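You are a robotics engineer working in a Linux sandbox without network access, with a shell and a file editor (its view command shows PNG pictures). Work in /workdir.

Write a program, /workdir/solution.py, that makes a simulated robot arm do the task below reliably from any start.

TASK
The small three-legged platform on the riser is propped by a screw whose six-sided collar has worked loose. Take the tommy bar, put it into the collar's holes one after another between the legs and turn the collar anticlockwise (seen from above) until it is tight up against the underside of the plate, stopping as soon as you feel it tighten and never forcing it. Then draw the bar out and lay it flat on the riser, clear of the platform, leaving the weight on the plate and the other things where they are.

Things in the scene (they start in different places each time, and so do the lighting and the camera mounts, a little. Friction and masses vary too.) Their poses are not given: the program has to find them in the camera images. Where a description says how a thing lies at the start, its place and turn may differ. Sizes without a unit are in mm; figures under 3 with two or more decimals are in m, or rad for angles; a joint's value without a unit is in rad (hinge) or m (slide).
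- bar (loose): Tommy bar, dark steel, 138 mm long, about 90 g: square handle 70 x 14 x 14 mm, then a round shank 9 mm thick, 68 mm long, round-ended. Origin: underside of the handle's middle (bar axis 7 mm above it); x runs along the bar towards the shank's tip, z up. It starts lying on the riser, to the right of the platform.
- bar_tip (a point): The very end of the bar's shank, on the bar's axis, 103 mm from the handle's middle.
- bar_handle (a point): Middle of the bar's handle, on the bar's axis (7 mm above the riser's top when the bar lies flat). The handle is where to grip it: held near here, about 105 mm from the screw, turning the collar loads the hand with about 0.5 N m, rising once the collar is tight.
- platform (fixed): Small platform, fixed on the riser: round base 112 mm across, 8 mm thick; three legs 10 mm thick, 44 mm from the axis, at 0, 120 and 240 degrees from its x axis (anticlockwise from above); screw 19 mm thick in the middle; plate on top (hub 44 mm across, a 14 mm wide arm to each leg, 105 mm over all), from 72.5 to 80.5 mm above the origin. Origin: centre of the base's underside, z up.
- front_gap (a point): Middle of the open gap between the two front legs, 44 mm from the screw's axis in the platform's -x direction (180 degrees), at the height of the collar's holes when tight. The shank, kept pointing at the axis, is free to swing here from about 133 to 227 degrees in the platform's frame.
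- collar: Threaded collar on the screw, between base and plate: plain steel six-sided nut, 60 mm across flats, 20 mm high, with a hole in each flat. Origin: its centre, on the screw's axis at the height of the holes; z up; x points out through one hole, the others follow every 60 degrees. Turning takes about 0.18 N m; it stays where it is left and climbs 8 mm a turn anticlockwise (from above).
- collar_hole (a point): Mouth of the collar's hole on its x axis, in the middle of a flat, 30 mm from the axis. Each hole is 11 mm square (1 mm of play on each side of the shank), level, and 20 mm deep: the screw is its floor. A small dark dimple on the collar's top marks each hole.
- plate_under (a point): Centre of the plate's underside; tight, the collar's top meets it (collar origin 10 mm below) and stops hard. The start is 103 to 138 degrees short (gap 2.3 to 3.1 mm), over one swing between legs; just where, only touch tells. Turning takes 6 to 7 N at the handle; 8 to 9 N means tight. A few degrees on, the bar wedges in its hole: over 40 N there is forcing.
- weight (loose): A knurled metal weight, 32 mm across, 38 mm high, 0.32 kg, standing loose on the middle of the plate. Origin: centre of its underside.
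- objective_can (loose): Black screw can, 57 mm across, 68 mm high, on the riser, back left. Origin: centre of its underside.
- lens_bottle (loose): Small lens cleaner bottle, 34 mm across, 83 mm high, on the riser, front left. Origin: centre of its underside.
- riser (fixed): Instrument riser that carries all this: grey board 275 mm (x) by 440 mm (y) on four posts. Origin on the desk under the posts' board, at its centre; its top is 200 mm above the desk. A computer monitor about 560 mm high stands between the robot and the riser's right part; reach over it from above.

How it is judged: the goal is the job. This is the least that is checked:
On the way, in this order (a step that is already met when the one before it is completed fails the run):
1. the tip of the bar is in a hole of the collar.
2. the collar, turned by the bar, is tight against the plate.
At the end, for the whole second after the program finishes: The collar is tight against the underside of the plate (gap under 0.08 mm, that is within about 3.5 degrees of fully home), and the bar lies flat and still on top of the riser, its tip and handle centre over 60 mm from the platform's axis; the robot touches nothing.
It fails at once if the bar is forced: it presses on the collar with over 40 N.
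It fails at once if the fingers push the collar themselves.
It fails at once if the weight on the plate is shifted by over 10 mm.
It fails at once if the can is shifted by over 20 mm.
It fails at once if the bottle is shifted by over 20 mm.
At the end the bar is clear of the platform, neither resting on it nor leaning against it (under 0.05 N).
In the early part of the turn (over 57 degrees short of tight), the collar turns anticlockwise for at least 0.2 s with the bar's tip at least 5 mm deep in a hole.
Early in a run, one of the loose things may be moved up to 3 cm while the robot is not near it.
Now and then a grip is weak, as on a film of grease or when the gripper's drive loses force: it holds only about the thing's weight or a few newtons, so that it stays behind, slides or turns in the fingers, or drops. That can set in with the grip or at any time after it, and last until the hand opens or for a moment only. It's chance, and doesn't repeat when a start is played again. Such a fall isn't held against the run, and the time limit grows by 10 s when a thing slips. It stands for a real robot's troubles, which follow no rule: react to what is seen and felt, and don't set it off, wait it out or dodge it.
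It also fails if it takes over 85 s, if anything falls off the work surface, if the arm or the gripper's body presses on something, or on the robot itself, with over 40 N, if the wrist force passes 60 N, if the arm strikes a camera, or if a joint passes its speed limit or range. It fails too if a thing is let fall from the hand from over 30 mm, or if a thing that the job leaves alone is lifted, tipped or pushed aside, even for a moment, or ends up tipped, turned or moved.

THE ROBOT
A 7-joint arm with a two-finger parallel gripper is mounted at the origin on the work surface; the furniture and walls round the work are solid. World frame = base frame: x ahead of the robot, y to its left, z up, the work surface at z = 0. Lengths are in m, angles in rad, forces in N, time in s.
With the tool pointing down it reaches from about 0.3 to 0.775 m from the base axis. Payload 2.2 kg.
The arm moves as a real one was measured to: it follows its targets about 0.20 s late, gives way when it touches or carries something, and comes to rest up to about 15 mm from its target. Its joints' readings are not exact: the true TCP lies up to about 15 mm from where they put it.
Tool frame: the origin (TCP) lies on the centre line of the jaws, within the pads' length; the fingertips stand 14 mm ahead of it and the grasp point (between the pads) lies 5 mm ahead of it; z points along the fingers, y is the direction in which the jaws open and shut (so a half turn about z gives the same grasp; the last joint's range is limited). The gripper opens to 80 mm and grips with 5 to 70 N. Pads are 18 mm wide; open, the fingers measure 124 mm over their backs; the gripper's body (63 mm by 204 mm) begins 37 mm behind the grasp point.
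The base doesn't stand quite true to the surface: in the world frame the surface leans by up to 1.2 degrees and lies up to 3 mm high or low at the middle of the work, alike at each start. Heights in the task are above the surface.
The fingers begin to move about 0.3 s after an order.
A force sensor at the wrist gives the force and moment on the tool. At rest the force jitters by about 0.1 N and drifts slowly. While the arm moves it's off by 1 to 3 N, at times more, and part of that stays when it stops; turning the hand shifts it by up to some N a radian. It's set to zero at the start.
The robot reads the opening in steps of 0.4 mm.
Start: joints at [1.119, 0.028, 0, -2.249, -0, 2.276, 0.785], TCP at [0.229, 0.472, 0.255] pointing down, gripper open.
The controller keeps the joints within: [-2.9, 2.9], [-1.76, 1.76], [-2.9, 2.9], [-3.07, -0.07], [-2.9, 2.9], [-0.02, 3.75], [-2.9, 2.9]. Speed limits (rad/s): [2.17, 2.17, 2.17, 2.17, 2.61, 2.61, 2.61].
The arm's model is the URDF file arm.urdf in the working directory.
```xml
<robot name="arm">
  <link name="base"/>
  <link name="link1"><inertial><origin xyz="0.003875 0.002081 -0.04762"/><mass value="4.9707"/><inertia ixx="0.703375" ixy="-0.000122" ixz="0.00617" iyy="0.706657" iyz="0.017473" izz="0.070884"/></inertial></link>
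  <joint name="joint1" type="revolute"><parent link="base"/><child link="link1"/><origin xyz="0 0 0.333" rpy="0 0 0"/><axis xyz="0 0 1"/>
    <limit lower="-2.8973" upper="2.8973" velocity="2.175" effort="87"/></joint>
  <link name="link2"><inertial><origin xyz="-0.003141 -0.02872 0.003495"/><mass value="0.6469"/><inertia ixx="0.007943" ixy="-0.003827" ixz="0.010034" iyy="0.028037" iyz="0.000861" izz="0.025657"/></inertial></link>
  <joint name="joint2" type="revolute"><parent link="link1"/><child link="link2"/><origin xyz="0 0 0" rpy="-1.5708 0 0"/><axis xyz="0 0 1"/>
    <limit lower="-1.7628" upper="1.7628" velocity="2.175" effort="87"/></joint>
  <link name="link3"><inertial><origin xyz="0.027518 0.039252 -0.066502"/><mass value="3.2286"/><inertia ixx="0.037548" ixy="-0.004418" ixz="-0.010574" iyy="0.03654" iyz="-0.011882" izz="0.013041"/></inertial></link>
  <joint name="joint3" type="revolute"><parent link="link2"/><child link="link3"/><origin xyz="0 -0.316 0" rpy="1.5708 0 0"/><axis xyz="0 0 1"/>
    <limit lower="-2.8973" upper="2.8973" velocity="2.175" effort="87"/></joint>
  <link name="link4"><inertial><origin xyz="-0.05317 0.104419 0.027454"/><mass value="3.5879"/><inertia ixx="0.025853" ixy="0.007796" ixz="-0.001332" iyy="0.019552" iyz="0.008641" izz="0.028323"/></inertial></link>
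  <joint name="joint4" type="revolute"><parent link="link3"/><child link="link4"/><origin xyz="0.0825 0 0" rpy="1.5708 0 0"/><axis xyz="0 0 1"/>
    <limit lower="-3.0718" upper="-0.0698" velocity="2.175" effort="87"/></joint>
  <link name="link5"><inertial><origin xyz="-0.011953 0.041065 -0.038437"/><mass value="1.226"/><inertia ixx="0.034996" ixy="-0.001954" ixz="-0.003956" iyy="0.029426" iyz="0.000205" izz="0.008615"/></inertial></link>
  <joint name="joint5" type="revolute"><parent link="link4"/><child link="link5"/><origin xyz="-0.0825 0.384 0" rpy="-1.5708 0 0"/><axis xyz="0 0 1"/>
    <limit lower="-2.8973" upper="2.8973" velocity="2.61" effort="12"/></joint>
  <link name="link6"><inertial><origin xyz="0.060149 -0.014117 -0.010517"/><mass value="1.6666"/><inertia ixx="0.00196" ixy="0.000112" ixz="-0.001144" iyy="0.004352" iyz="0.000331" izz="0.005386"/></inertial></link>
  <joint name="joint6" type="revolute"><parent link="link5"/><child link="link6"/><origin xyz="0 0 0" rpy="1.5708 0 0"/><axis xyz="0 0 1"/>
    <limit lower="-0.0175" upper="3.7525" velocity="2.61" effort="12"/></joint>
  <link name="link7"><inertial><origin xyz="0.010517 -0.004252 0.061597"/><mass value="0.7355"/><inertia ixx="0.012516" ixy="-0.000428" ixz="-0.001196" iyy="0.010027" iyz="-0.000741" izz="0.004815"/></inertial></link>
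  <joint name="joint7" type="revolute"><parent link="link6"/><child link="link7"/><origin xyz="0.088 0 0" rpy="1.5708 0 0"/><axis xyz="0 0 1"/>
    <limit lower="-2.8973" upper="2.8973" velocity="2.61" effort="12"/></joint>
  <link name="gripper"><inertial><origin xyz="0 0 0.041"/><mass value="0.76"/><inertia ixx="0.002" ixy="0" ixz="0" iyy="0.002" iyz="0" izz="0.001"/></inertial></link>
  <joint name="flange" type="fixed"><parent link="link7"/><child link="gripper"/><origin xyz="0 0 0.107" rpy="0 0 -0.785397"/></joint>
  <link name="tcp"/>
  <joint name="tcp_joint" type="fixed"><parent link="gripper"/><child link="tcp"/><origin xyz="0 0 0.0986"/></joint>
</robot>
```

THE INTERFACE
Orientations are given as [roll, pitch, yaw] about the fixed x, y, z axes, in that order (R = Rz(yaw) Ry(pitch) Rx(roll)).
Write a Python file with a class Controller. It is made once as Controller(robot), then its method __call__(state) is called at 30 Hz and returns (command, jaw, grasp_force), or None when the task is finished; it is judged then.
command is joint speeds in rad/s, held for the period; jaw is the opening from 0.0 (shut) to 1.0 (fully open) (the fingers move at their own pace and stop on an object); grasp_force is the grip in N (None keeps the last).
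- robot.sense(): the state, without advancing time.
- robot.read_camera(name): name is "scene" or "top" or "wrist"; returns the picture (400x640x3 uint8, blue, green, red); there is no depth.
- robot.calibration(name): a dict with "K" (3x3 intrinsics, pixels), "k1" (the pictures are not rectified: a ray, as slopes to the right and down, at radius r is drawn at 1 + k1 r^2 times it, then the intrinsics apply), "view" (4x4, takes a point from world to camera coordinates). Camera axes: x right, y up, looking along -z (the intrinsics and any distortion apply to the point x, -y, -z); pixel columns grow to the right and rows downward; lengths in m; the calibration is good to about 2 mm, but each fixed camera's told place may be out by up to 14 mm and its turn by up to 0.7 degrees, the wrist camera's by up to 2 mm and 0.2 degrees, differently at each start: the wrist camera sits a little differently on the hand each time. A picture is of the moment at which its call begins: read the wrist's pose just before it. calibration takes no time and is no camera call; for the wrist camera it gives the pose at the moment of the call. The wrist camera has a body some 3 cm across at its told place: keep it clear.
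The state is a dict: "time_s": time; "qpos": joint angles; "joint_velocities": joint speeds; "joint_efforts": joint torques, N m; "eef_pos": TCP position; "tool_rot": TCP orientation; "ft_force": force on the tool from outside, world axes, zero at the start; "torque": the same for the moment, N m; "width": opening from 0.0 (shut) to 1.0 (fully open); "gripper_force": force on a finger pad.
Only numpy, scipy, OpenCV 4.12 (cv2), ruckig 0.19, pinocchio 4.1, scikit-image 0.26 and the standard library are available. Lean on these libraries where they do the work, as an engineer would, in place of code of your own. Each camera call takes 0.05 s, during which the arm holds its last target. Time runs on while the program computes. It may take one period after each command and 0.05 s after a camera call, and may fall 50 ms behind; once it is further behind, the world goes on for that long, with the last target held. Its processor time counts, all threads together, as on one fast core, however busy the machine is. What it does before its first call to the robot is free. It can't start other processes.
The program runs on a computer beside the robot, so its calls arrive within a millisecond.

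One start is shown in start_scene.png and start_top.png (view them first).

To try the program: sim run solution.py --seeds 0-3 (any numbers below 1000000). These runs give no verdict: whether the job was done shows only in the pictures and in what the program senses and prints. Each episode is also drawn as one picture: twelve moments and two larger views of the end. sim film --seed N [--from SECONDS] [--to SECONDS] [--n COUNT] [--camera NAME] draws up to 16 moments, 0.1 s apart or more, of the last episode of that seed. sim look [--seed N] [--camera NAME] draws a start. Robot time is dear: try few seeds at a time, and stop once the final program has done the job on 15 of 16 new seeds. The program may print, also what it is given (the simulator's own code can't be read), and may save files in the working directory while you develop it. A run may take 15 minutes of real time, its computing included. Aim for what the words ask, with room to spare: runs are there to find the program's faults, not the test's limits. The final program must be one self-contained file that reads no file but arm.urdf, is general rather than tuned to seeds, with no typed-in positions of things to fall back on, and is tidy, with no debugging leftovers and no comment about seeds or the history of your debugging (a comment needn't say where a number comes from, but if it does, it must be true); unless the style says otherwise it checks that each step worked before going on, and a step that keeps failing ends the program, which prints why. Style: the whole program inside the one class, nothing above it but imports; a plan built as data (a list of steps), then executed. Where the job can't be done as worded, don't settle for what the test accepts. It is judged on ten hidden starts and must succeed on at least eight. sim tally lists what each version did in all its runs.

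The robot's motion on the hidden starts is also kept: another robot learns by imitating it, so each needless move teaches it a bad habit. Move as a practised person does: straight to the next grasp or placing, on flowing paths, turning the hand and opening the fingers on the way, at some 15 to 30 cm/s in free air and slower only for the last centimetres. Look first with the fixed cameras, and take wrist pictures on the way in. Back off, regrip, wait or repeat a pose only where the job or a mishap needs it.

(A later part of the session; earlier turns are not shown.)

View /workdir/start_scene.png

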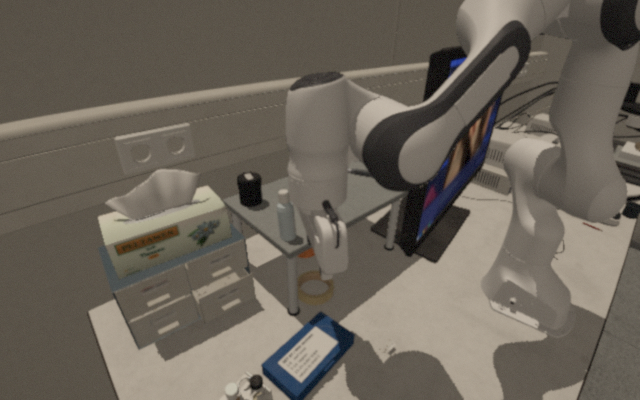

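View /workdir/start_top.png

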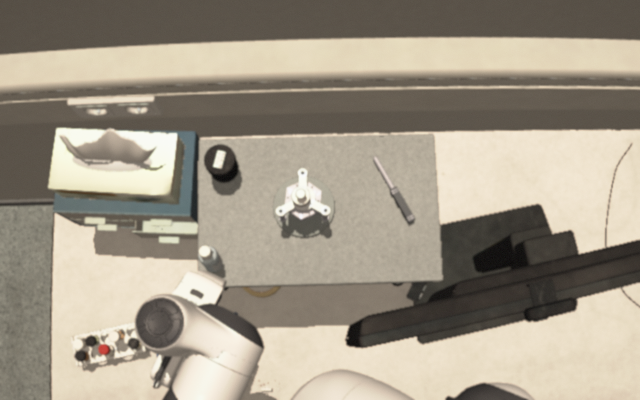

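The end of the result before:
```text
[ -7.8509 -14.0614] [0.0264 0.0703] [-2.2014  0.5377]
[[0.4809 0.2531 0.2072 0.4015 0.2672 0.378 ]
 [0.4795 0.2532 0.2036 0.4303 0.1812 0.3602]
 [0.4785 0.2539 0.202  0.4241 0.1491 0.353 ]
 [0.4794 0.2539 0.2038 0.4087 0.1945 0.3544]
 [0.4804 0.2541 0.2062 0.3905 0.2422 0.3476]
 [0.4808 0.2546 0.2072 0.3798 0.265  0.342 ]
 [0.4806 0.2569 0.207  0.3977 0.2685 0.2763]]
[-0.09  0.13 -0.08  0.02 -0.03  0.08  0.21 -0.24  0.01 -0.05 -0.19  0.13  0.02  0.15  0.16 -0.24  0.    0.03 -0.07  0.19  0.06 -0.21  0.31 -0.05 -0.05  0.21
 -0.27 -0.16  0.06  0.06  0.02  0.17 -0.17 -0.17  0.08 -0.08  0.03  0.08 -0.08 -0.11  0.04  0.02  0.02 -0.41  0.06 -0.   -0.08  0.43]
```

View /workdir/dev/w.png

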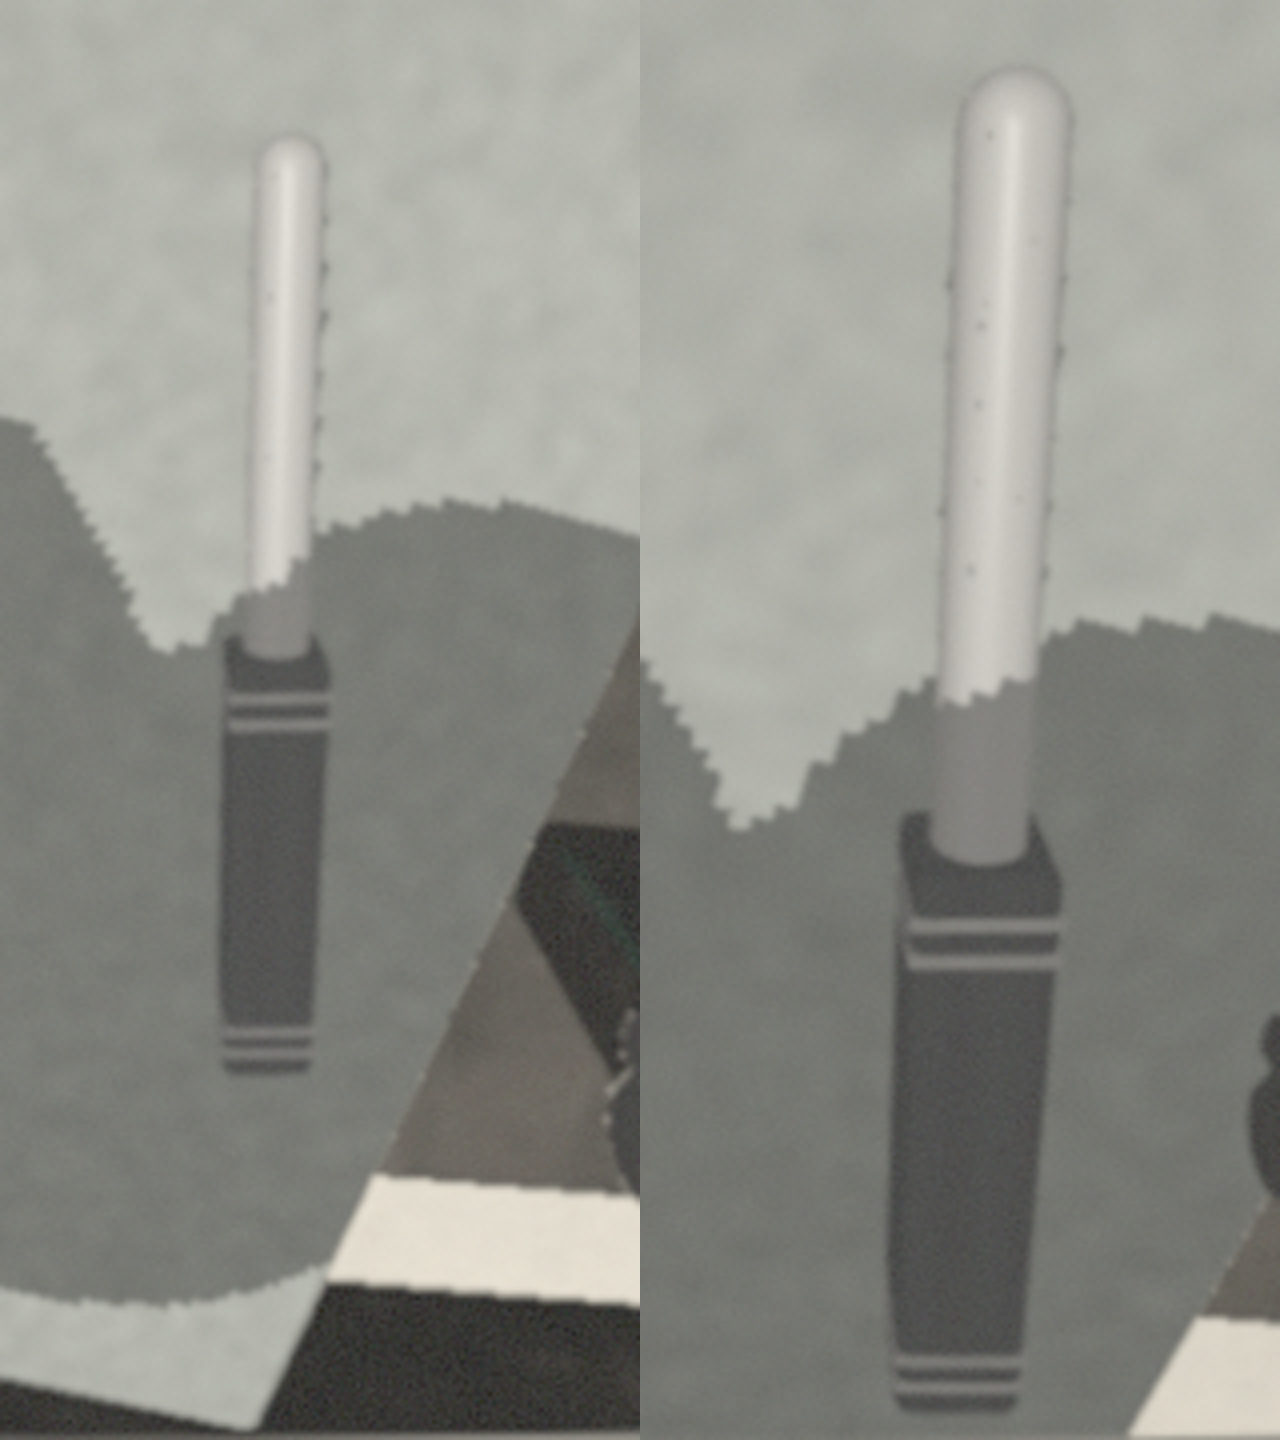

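```bash
cd /workdir; cat > dev/a6.py <<'E'
from dev.col import *
from scipy.optimize import least_squares
log,pics=pickle.load(open('dev/ex1.pkl','rb'))
W=[p for p in pics if p[0]=='wrist'];obs=pickle.load(open('dev/obs.pkl','rb'))
def pol(r,a,z):return np.array([r*np.cos(a),r*np.sin(a),z])
def fk(q): pin.framesForwardKinematics(m,D,q);return D.oMf[F].homogeneous.copy()
print(fk(W[0][1]['qpos'])[:3,3]-W[0][1]['eef_pos'])
X0=W[0][2]['view']@fk(W[0][1]['qpos'])
def res(p,V,pr=True):
    o=[]
    for i,b,P in obs:
        if i not in V: continue
        d=P[:2]-[.48,.258];a=np.arctan2(d[1],d[0]);leg=np.hypot(*d)>.036
        if leg: k=np.round((a-p[0])/(2*np.pi/3));X=pol(.044,p[0]+k*2*np.pi/3,.0805)
        else: k=np.round((a-p[1])/(np.pi/3));X=pol(p[2],p[1]+k*np.pi/3,p[3])
        X=Ro.from_rotvec([p[4],p[5],0]).apply(X)
        c=dict(W[i][2]);c['view']=X0@np.linalg.inv(fk(W[i][1]['qpos']+p[9:16])@pin.exp6(p[16:22]).homogeneous)
        o+=list(proj(c,p[6:9]+X)[0]-b[:2])
    return np.r_[o,.2*p[4:6]/.015,.2*p[9:16]/.015,.2*p[16:19]/.0012,.2*p[19:22]/.002] if pr else np.array(o)
for V in ([0,1,4,5,6,7,9,10],[0,1,4,5,6,7]):
    r=least_squares(res,np.r_[-.14,-.2,.026,.07,0,0,[.48,.258,.2],np.zeros(13)],args=(V,));print(np.degrees(r.x[:2]),r.x[2:4],np.degrees(r.x[4:6]),r.x[6:9],'\n',r.x[9:]);print(res(r.x,range(11),False).round(2))
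E
python -m dev.a6
```

```text
[-0.  0. -0.]
[ -8.2029 -14.4058] [0.0264 0.0705] [-0.9257  1.1399] [0.4798 0.2634 0.1993] 
 [ 0.      0.0011  0.0094 -0.0056  0.0267 -0.0095  0.0114  0.001  -0.0018  0.0007  0.0005 -0.0006  0.0002]
[ 0.05  0.16 -0.02  0.18 -0.01 -0.06 -0.06 -0.03  0.05  0.01 -0.17  0.23  0.08  0.05 -0.11  0.04 -0.01 -0.07 -0.14  0.01 -0.04  0.03  0.58 -0.22  0.07  0.
 -0.05 -0.03  0.09 -0.06  0.07  0.13 -0.21 -0.22 -0.04 -0.04  0.04  0.08 -0.08 -0.25 -0.07 -0.02 -0.04  0.04 -0.02  0.02 -0.01  0.02  0.04 -0.03]
[ -8.1496 -14.3477] [0.0263 0.0706] [-0.7595  1.1459] [0.4793 0.2642 0.201 ] 
 [ 0.      0.0013  0.0074 -0.0052  0.0271 -0.0114  0.0109  0.0009 -0.0019 -0.      0.001  -0.0008  0.0002]
[ 0.05  0.1  -0.02  0.14 -0.07 -0.08 -0.02 -0.04  0.04  0.05 -0.22  0.26  0.03  0.03 -0.16  0.    0.01 -0.06 -0.04 -0.03  0.04 -0.02  0.52 -0.19  0.04 -0.
 -0.05 -0.03  0.07 -0.04 -0.01  0.16 -0.24 -0.21 -0.01  0.03 -0.02  0.09 -0.03 -0.24  0.05  0.06 -0.47  0.82 -0.2   0.68 -0.13  0.81  0.39 -0.74]
```

```bash
cd /workdir; cat >> dev/a6.py <<'E'
p=r.x;ims=[]
import dev.col as C
def cal(i):
    c=dict(W[i][2]);c['view']=X0@np.linalg.inv(fk(W[i][1]['qpos']+p[9:16])@pin.exp6(p[16:22]).homogeneous);return c
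for i in (0,1,2,6,8,10):
    im=cv2.resize(np.uint8(255*(W[i][3]/255)**.4),None,fx=1.5,fy=1.5)
    for b in (0,.045):
        P=np.array([C.o+C.n*b+[0,0,z] for z in np.linspace(.11,.3,20)]);cv2.polylines(im,[np.int32(proj(cal(i),P)*1.5)],False,(0,255,0))
        P=np.array([C.o+C.n*b+[0,0,.11]+C.u*z for z in np.linspace(0,.3,20)]);cv2.polylines(im,[np.int32(proj(cal(i),P)*1.5)],False,(0,0,255))
    ims.append(im)
cv2.imwrite('dev/w.png',np.vstack([np.hstack(ims[i:i+2]) for i in (0,2,4)]))
E
python -m dev.a6 >/dev/null; cat > dev/c5.py <<'E'
from dev.col import *
def ik(p,R,qref,q,w):
    for i in range(30):
        J=pin.computeFrameJacobian(m,D,q,F,pin.LOCAL_WORLD_ALIGNED);pin.framesForwardKinematics(m,D,q);T=D.oMf[F]
        e=np.r_[p-T.translation,pin.log3(R@T.rotation.T)]
        d=(qref-q)*.5; Jw=J/w
        q=q+d+Jw.T@np.linalg.solve(Jw@J.T+1e-8*np.eye(6),e-J@d)
    return q
qr=np.array([-1.3,-1.55,1.2,-2.3,1.4,1.3,0]);w=np.array([1,3,1e-3,1e-3,1e-3,1e-3,1e-3])
for c in ([.45,.21],[.45,.26],[.45,.34],[.48,.21],[.52,.21]):
  for rr,roll in ((.1,0),(.128,0),(.128,-10)):
    o=[]
    for ang in (170,185,200,215,230):
        t=np.radians(ang);k=clr(ik(np.array([c[0]+rr*np.cos(t),c[1]+rr*np.sin(t),.269]),Rt(t-np.pi,0,np.radians(roll)),qr,qr,w));o.append('%3d(%d)'%(k.min()*1e3,k.argmin()))
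    print(c,rr,roll,*o)
for p in ([.42,.06],[.42,.1],[.45,.05],[.48,.05],[.5,.06],[.5,.12]):
    print(p,['%3d(%d)'%(k.min()*1e3,k.argmin()) for z in (.217,.3,.35) for k in [clr(ik(np.r_[p,z],Rt(.4,0),qr,qr,w))]])
E
python -m dev.c5
```

View /workdir/dev/w.png

```text
[0.45, 0.21] 0.1 0  -9(22) -24(22) -22(22) -10(22)   6(22)
[0.45, 0.21] 0.128 0 -14(22) -41(22) -49(22) -34(22) -11(22)
[0.45, 0.21] 0.128 -10  17(22) -10(22) -39(22) -54(22) -38(22)
[0.45, 0.26] 0.1 0  27(22)   6(22)  -7(22)  -7(22)   7(22)
[0.45, 0.26] 0.128 0  26(22)   0(22) -26(22) -33(22) -11(22)
[0.45, 0.26] 0.128 -10  33(31)  30(22)   1(22) -27(22) -37(22)
[0.45, 0.34] 0.1 0  79(31)  69(22)  50(22)  37(22)  34(22)
[0.45, 0.34] 0.128 0  61(31)  56(31)  38(22)  16(22)  10(22)
[0.45, 0.34] 0.128 -10  71(31)  61(31)  67(22)  38(22)  14(22)
[0.48, 0.21] 0.1 0  13(22)   3(22)   7(22)  19(22)  36(22)
[0.48, 0.21] 0.128 0  -4(22) -23(22) -19(22)  -4(22)  17(22)
[0.48, 0.21] 0.128 -10  25(22)  -4(22) -26(22) -23(22)  -7(22)
[0.52, 0.21] 0.1 0  49(22)  43(22)  47(22)  41(16)  28(16)
[0.52, 0.21] 0.128 0  25(22)  15(22)  21(22)  36(22)  21(16)
[0.52, 0.21] 0.128 -10  49(22)  24(22)  11(22)  17(22)  32(22)
[0.42, 0.06] ['  0(16)', ' -3(16)', ' -6(16)']
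[0.42, 0.1] [' 20(16)', ' 17(16)', ' 15(16)']
[0.45, 0.05] ['-12(16)', '-16(16)', '-19(16)']
[0.48, 0.05] ['-15(16)', '-16(16)', '-16(16)']
[0.5, 0.06] [' -7(16)', ' -7(16)', ' -7(16)']
[0.5, 0.12] [' 14(16)', ' 12(16)', ' 10(16)']
```

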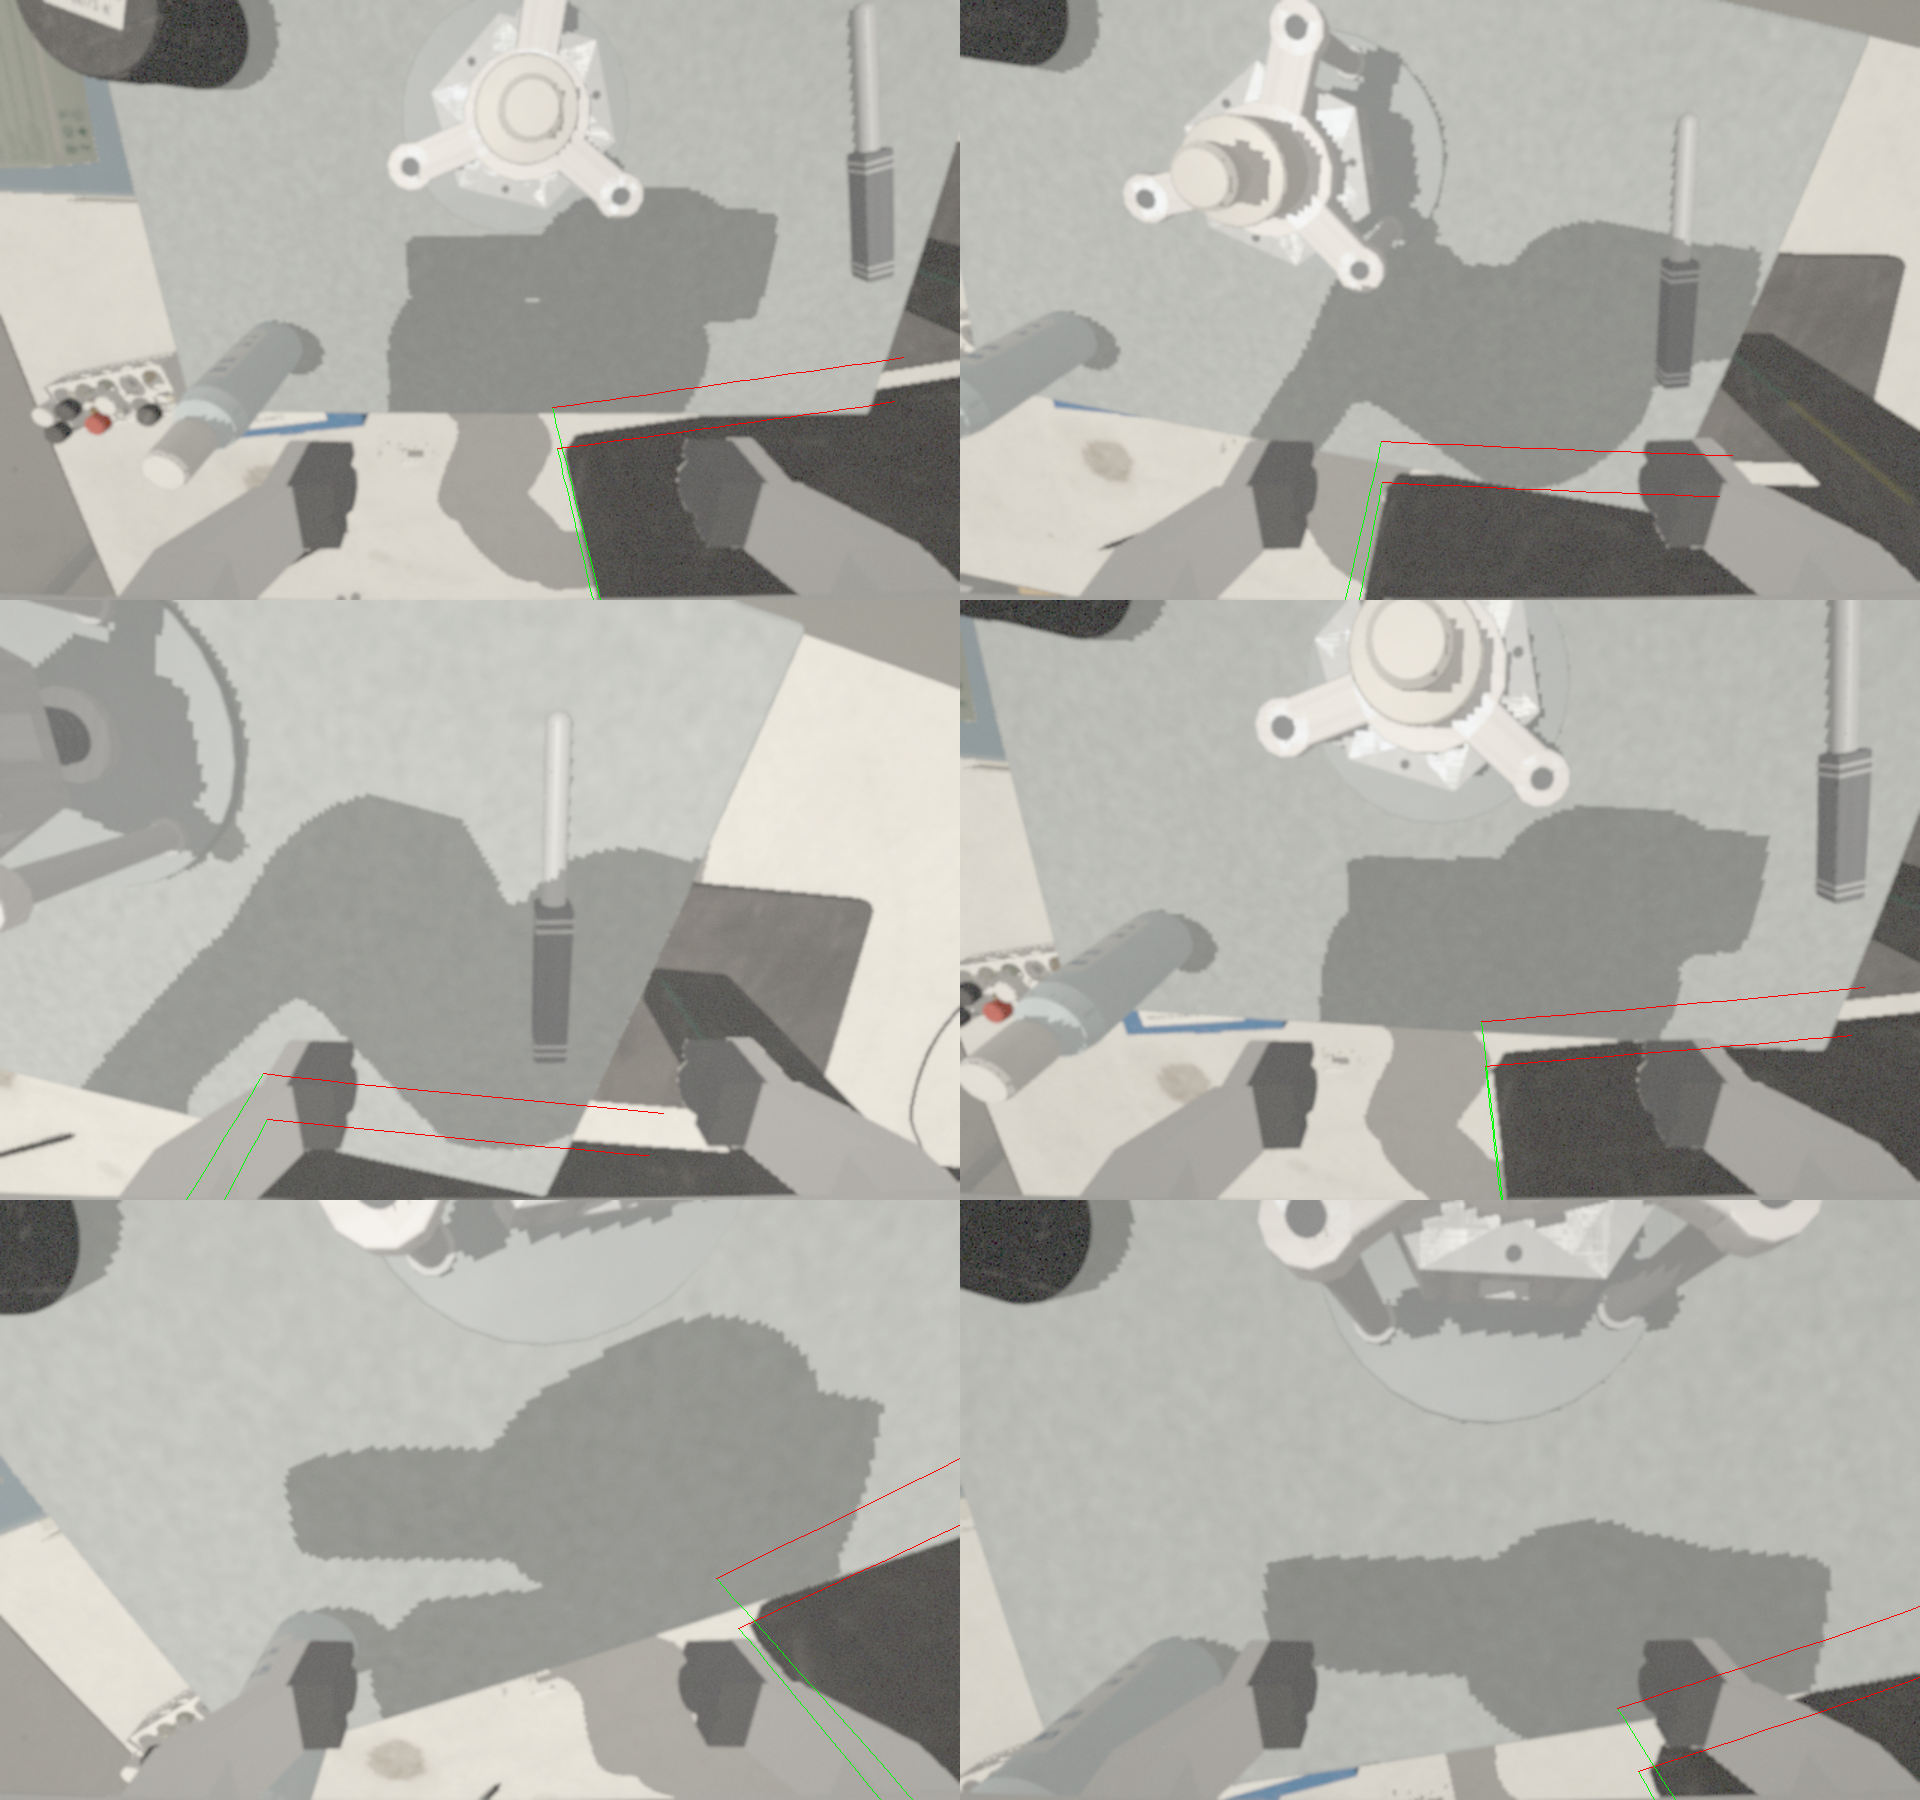

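```bash
cd /workdir; cat >> dev/a6.py <<'E'
def tri(L):
    A=np.zeros((3,3));b=np.zeros(3)
    for c,uv in L:
        o,v=ray(c,uv);M=np.eye(3)-np.outer(v,v);A+=M;b+=M@o
    X=np.linalg.solve(A,b);return X,[(proj(c,X)[0]-uv).round(1) for c,uv in L]
print(tri([(cal(i),np.array(u)/1.5) for i,u in ((0,(577,436)),(1,(438,473)),(6,(544,453)),(8,(764,404)))]))
print(tri([(cal(i),np.array(u)/1.5) for i,u in ((0,(567,447)),(1,(425,487)),(6,(532,467)),(8,(753,420)))]))
print(tri([(cal(i),np.array(u)/1.5) for i,u in ((0,(869,413)),(2,(544,595)),(6,(866,448)))]))
S=[p for p in pics if p[0]=='scene'];T=[p for p in pics if p[0]=='top']
cv2.imwrite('dev/w.png',np.hstack([cv2.resize(np.uint8(255*(a/255)**.5),None,fx=4.5,fy=4.5,interpolation=cv2.INTER_CUBIC) for a in (S[0][3][10:270,380:520],S[5][3][10:270,380:520],T[4][3][140:400,290:430])]))
E
python -m dev.a6 | tail -3
```

View /workdir/dev/w.png

```text
(array([0.2266, 0.2001, 0.1248]), [array([-0.8, -0.6]), array([0.1, 0.3]), array([0.6, 0. ]), array([0.3, 0.5])])
(array([0.216 , 0.2087, 0.1278]), [array([-0.9,  0.2]), array([ 0.7, -2.1]), array([ 0.8, -0.9]), array([1.7, 3.7])])
(array([0.3061, 0.0348, 0.2072]), [array([-0.1, -0.7]), array([0.2, 0.4]), array([-0.2,  0.5])])
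```

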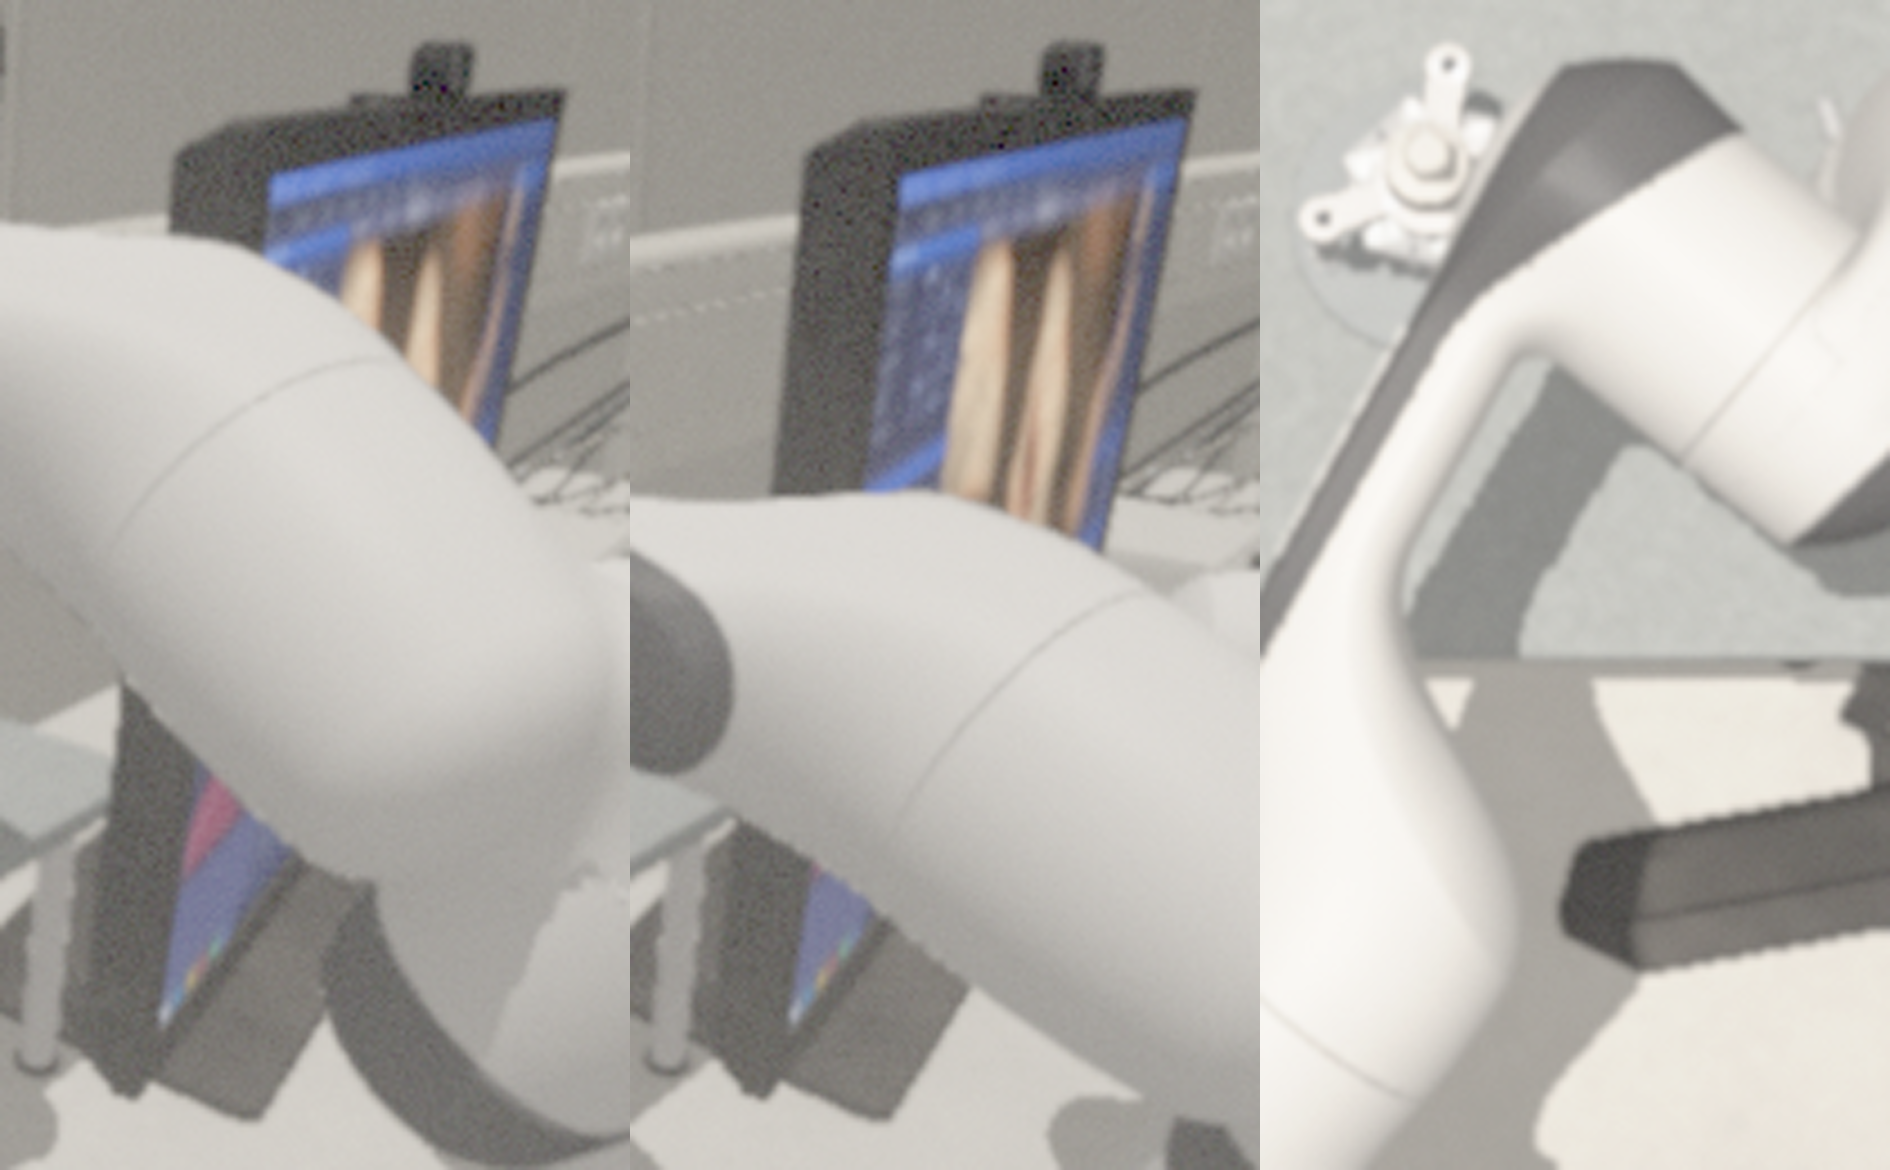

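```bash
cd /workdir; python - <<'E'
s=open('dev/col.py').read()
s=s.replace("(0,0,-.22,.06),(0,.04,-.18,.05)","(0,0,-.26,.055),(0,0,-.225,.055),(0,.035,-.18,.047)").replace("(-.08,.095,0,.06)","(-.08,.095,0,.056)")
s=s.replace("6:[(0,0,0,.055),(.08,.03,0,.055),(.08,-.01,0,.055)]","6:[(0,0,.012,.05),(0,0,-.02,.05),(.088,.035,0,.047),(.088,-.01,0,.047)]")
s=s.replace("o=np.array([.2,.212,0])","o=np.array([.197,.208,0])").replace("(.7,.045,.565)","(.7,.038,.565)").replace("(.6,.07,.5)","(.6,.063,.5)")
open('dev/col.py','w').write(s)
s=open('dev/c5.py').read().split('for c in')[0]+'''
for c in ([.44,.21],[.445,.25],[.445,.30],[.48,.21],[.48,.25],[.52,.21]):
  print(c)
  for pit,roll in ((0,0),(0,-15),(0,-25),(0,-35),(0,15),(-6,0),(-10,0),(-10,-15)):
    o=[]
    for rr in (.101,.126):
      for ang in (140,170,185,200,215,230):
        t=np.radians(ang);k=clr(ik(np.array([c[0]+rr*np.cos(t),c[1]+rr*np.sin(t),.269]),Ro.from_euler('ZXY',[t-np.pi,np.radians(roll),-np.radians(pit)]).as_matrix()@np.diag([1,-1,-1]),qr,qr,w));o.append('%4d(%d)'%(k.min()*1e3,k.argmin()))
      o.append(' |')
    print('%4d %4d'%(pit,roll),*o)
for p in ([.42,.06],[.42,.1],[.45,.05],[.48,.05],[.5,.06],[.5,.12]):
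    print(p,['%3d(%d)'%(k.min()*1e3,k.argmin()) for z in (.217,.3,.35) for k in [clr(ik(np.r_[p,z],Rt(.4,0),qr,qr,w))]])
'''
open('dev/c5.py','w').write(s)
s=open('dev/a1.py').read().split('t=np')[0]+'''
T=[p for p in pics if p[0]=='top'];ims=[]
for p in (T[4],T[7]):
    im=cv2.resize(p[3],None,fx=4,fy=4,interpolation=cv2.INTER_CUBIC);c=p[2]
    for s in sph(p[1]['qpos']):
        uv=proj(c,s[:3])[0]*4; z=-(c['view']@np.r_[s[:3],1])[2]
        cv2.circle(im,tuple(uv.astype(int)),int(4*c['K'][0,0]*s[3]/z),(0,255,0),1)
    for z in (.12,.42,.565): cv2.polylines(im,[np.int32(4*proj(c,np.array([o+u*a+n*b+[0,0,z] for a,b in ((.2,0),(0,0),(0,.038),(.2,.038))])))],False,(0,0,255))
    ims.append(im[500:,800:2000])
cv2.imwrite('dev/w.png',np.hstack(ims))
'''
open('dev/a7.py','w').write(s)
E
python -m dev.c5; python -m dev.a7
```

View /workdir/dev/w.png

```text
[0.44, 0.21]
   0    0   31(23)  -12(23)  -28(23)  -25(23)  -13(23)    3(23)  |   28(33)  -16(23)  -42(23)  -49(23)  -35(23)  -13(23)  |
   0  -15   59(33)   33(23)    6(23)  -20(23)  -40(23)  -34(23)  |   46(33)   30(33)    2(23)  -27(23)  -57(23)  -52(23)  |
   0  -25   71(33)   58(33)   32(23)    1(23)  -28(23)  -56(23)  |   60(33)   35(33)   29(23)   -3(23)  -38(23)  -63(23)  |
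   0  -35   85(33)   64(33)   56(23)   21(23)  -13(23)  -45(23)  |   75(33)   40(33)   39(33)   15(27)  -23(23)  -43(23)  |
   0   15  -15(23)  -41(23)  -30(23)  -10(23)    9(23)   27(23)  |   -3(23)  -62(23)  -55(23)  -34(23)   -9(23)    7(23)  |
  -6    0   32(23)    1(23)   -5(23)   -3(23)    5(23)   18(23)  |   31(23)  -13(23)  -29(23)  -27(23)  -15(23)    2(23)  |
 -10    0   36(23)   14(23)    9(23)   12(23)   18(23)   29(23)  |   30(23)   -5(23)  -14(23)  -12(23)   -2(23)   12(23)  |
 -10  -15   66(33)   52(23)   31(23)   10(23)   -5(23)  -10(23)  |   51(33)   40(33)   15(23)   -9(23)  -29(23)  -27(23)  |
[0.445, 0.25]
   0    0   60(33)   18(23)   -1(23)  -12(23)   -6(23)   10(23)  |   53(33)   15(23)  -10(23)  -34(23)  -28(23)   -7(23)  |
   0  -15   78(33)   64(33)   40(23)   13(23)  -11(23)  -25(23)  |   73(33)   41(33)   35(23)    4(23)  -25(23)  -44(23)  |
   0  -25   88(1)   69(33)   67(23)   35(23)    4(23)  -24(23)  |   88(33)   46(33)   50(33)   29(23)   -6(23)  -39(23)  |
   0  -35   87(1)   76(33)   76(33)   55(23)   19(23)  -14(23)  |   87(1)   54(33)   51(33)   42(27)    8(23)  -29(23)  |
   0   15   17(23)  -28(23)  -22(23)   -3(23)   21(23)   47(17)  |   28(23)  -30(23)  -48(23)  -27(23)    0(23)   28(23)  |
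  -6    0   60(23)   27(23)   14(23)    9(23)   13(23)   25(23)  |   54(33)   17(23)   -2(23)  -14(23)   -8(23)    8(23)  |
 -10    0   61(23)   36(23)   28(23)   24(23)   27(23)   36(23)  |   55(33)   23(23)    8(23)    0(23)    5(23)   19(23)  |
 -10  -15   82(33)   75(33)   61(23)   40(23)   20(23)    7(23)  |   74(33)   52(33)   48(23)   23(23)    0(23)  -15(23)  |
[0.445, 0.3]
   0    0   91(33)   57(23)   35(23)   18(23)   10(23)   16(23)  |   92(33)   45(33)   29(23)    4(23)  -12(23)   -3(23)  |
   0  -15   89(1)   77(33)   81(23)   54(23)   28(23)    7(23)  |   90(1)   58(33)   56(33)   45(23)   15(23)  -12(23)  |
   0  -25   87(1)   87(33)   84(33)   77(23)   45(23)   15(23)  |   88(1)   69(33)   60(33)   66(32)   35(23)    1(23)  |
   0  -35   87(1)   91(1)   89(33)   92(33)   62(23)   26(23)  |   87(1)   82(33)   66(33)   67(33)   49(27)   11(23)  |
   0   15   58(23)    8(23)   -6(23)    0(23)   24(23)   53(23)  |   69(23)    9(23)  -18(23)  -24(23)    2(23)   36(23)  |
  -6    0   91(1)   62(23)   47(23)   36(23)   32(23)   36(23)  |   91(33)   51(33)   35(23)   18(23)    9(23)   15(23)  |
 -10    0   90(1)   67(23)   57(23)   49(23)   47(23)   50(23)  |   91(33)   55(33)   42(23)   30(23)   24(23)   28(23)  |
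 -10  -15   88(1)   86(33)   91(1)   77(23)   57(23)   39(23)  |   88(1)   66(33)   68(33)   63(23)   38(23)   17(23)  |
[0.48, 0.21]
   0    0   58(23)   18(23)   11(23)   15(23)   26(23)   42(23)  |   54(23)    0(23)  -13(23)   -8(23)    5(23)   21(23)  |
   0  -15   88(1)   55(23)   28(23)    6(23)    0(23)    5(23)  |   83(33)   43(23)   11(23)  -16(23)  -22(23)  -11(23)  |
   0  -25   87(1)   82(23)   47(23)   14(23)  -12(23)  -16(23)  |   87(1)   73(23)   34(23)   -3(23)  -35(23)  -33(23)  |
   0  -35   87(1)   90(1)   67(23)   26(23)  -11(23)  -35(23)  |   87(1)   79(33)   57(23)   13(23)  -26(23)  -52(23)  |
   0   15    9(23)   -1(23)   10(23)   26(23)   30(17)   20(17)  |    5(23)  -25(23)  -14(23)    6(23)   16(23)   14(17)  |
  -6    0   65(23)   37(23)   33(23)   37(23)   45(23)   53(17)  |   57(23)   16(23)    8(23)   13(23)   24(23)   41(23)  |
 -10    0   71(23)   51(23)   49(23)   52(23)   58(23)   57(17)  |   60(23)   29(23)   24(23)   28(23)   37(23)   52(17)  |
 -10  -15   87(1)   82(23)   61(23)   43(23)   31(23)   30(23)  |   87(1)   65(23)   40(23)   19(23)    8(23)   12(23)  |
[0.48, 0.25]
   0    0   82(23)   38(23)   23(23)   19(23)   28(23)   45(23)  |   82(33)   26(23)    3(23)   -5(23)    7(23)   28(23)  |
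   0  -15   88(1)   82(23)   54(23)   28(23)   10(23)    8(23)  |   88(1)   74(23)   41(23)   10(23)  -12(23)   -9(23)  |
   0  -25   87(1)   90(1)   77(23)   43(23)   13(23)   -6(23)  |   87(1)   80(33)   67(23)   29(23)   -6(23)  -29(23)  |
   0  -35   87(1)   90(1)   93(1)   59(23)   20(23)  -11(23)  |   87(1)   87(33)   85(33)   48(23)    6(23)  -30(23)  |
   0   15   33(23)    3(23)   12(23)   31(23)   50(17)   40(17)  |   35(23)  -17(23)  -12(23)    7(23)   35(23)   34(17)  |
  -6    0   84(23)   52(23)   43(23)   41(23)   48(23)   60(23)  |   80(23)   36(23)   21(23)   17(23)   26(23)   43(23)  |
 -10    0   87(23)   64(23)   58(23)   57(23)   61(23)   71(23)  |   81(23)   46(23)   35(23)   32(23)   39(23)   54(23)  |
 -10  -15   87(1)   88(1)   82(23)   62(23)   46(23)   37(23)  |   87(1)   86(33)   65(23)   41(23)   22(23)   16(23)  |
[0.52, 0.21]
   0    0   87(1)   55(23)   51(23)   55(23)   52(17)   40(17)  |   82(23)   34(23)   26(23)   31(23)   45(23)   33(17)  |
   0  -15   87(1)   85(23)   60(23)   43(23)   39(23)   46(23)  |   87(1)   68(23)   38(23)   18(23)   18(23)   29(23)  |
   0  -25   87(1)   88(1)   74(23)   43(23)   24(23)   24(23)  |   87(1)   89(1)   55(23)   20(23)    2(23)    7(23)  |
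   0  -35   87(1)   88(1)   89(23)   48(23)   16(23)    5(23)  |   87(1)   89(1)   73(23)   27(23)   -7(23)  -11(23)  |
   0   15   45(23)   38(23)   50(23)   35(17)   22(17)   17(17)  |   34(23)   14(23)   25(23)   33(23)   19(17)    8(17)  |
  -6    0   87(1)   76(23)   73(23)   65(17)   55(17)   45(17)  |   87(1)   53(23)   48(23)   53(23)   52(17)   39(17)  |
 -10    0   87(1)   79(17)   73(17)   65(17)   57(17)   49(17)  |   87(1)   67(23)   64(23)   66(17)   54(17)   43(17)  |
 -10  -15   87(1)   87(1)   87(1)   79(23)   70(23)   70(23)  |   87(1)   87(1)   73(23)   55(23)   48(23)   52(23)  |
[0.42, 0.06] [' 11(18)', '  8(17)', '  6(17)']
[0.42, 0.1] [' 29(23)', ' 29(17)', ' 27(17)']
[0.45, 0.05] ['  0(17)', ' -3(17)', ' -5(17)']
[0.48, 0.05] ['  0(17)', ' -1(17)', ' -1(17)']
[0.5, 0.06] ['  7(17)', '  7(17)', '  8(17)']
[0.5, 0.12] [' 28(17)', ' 26(17)', ' 24(17)']
```

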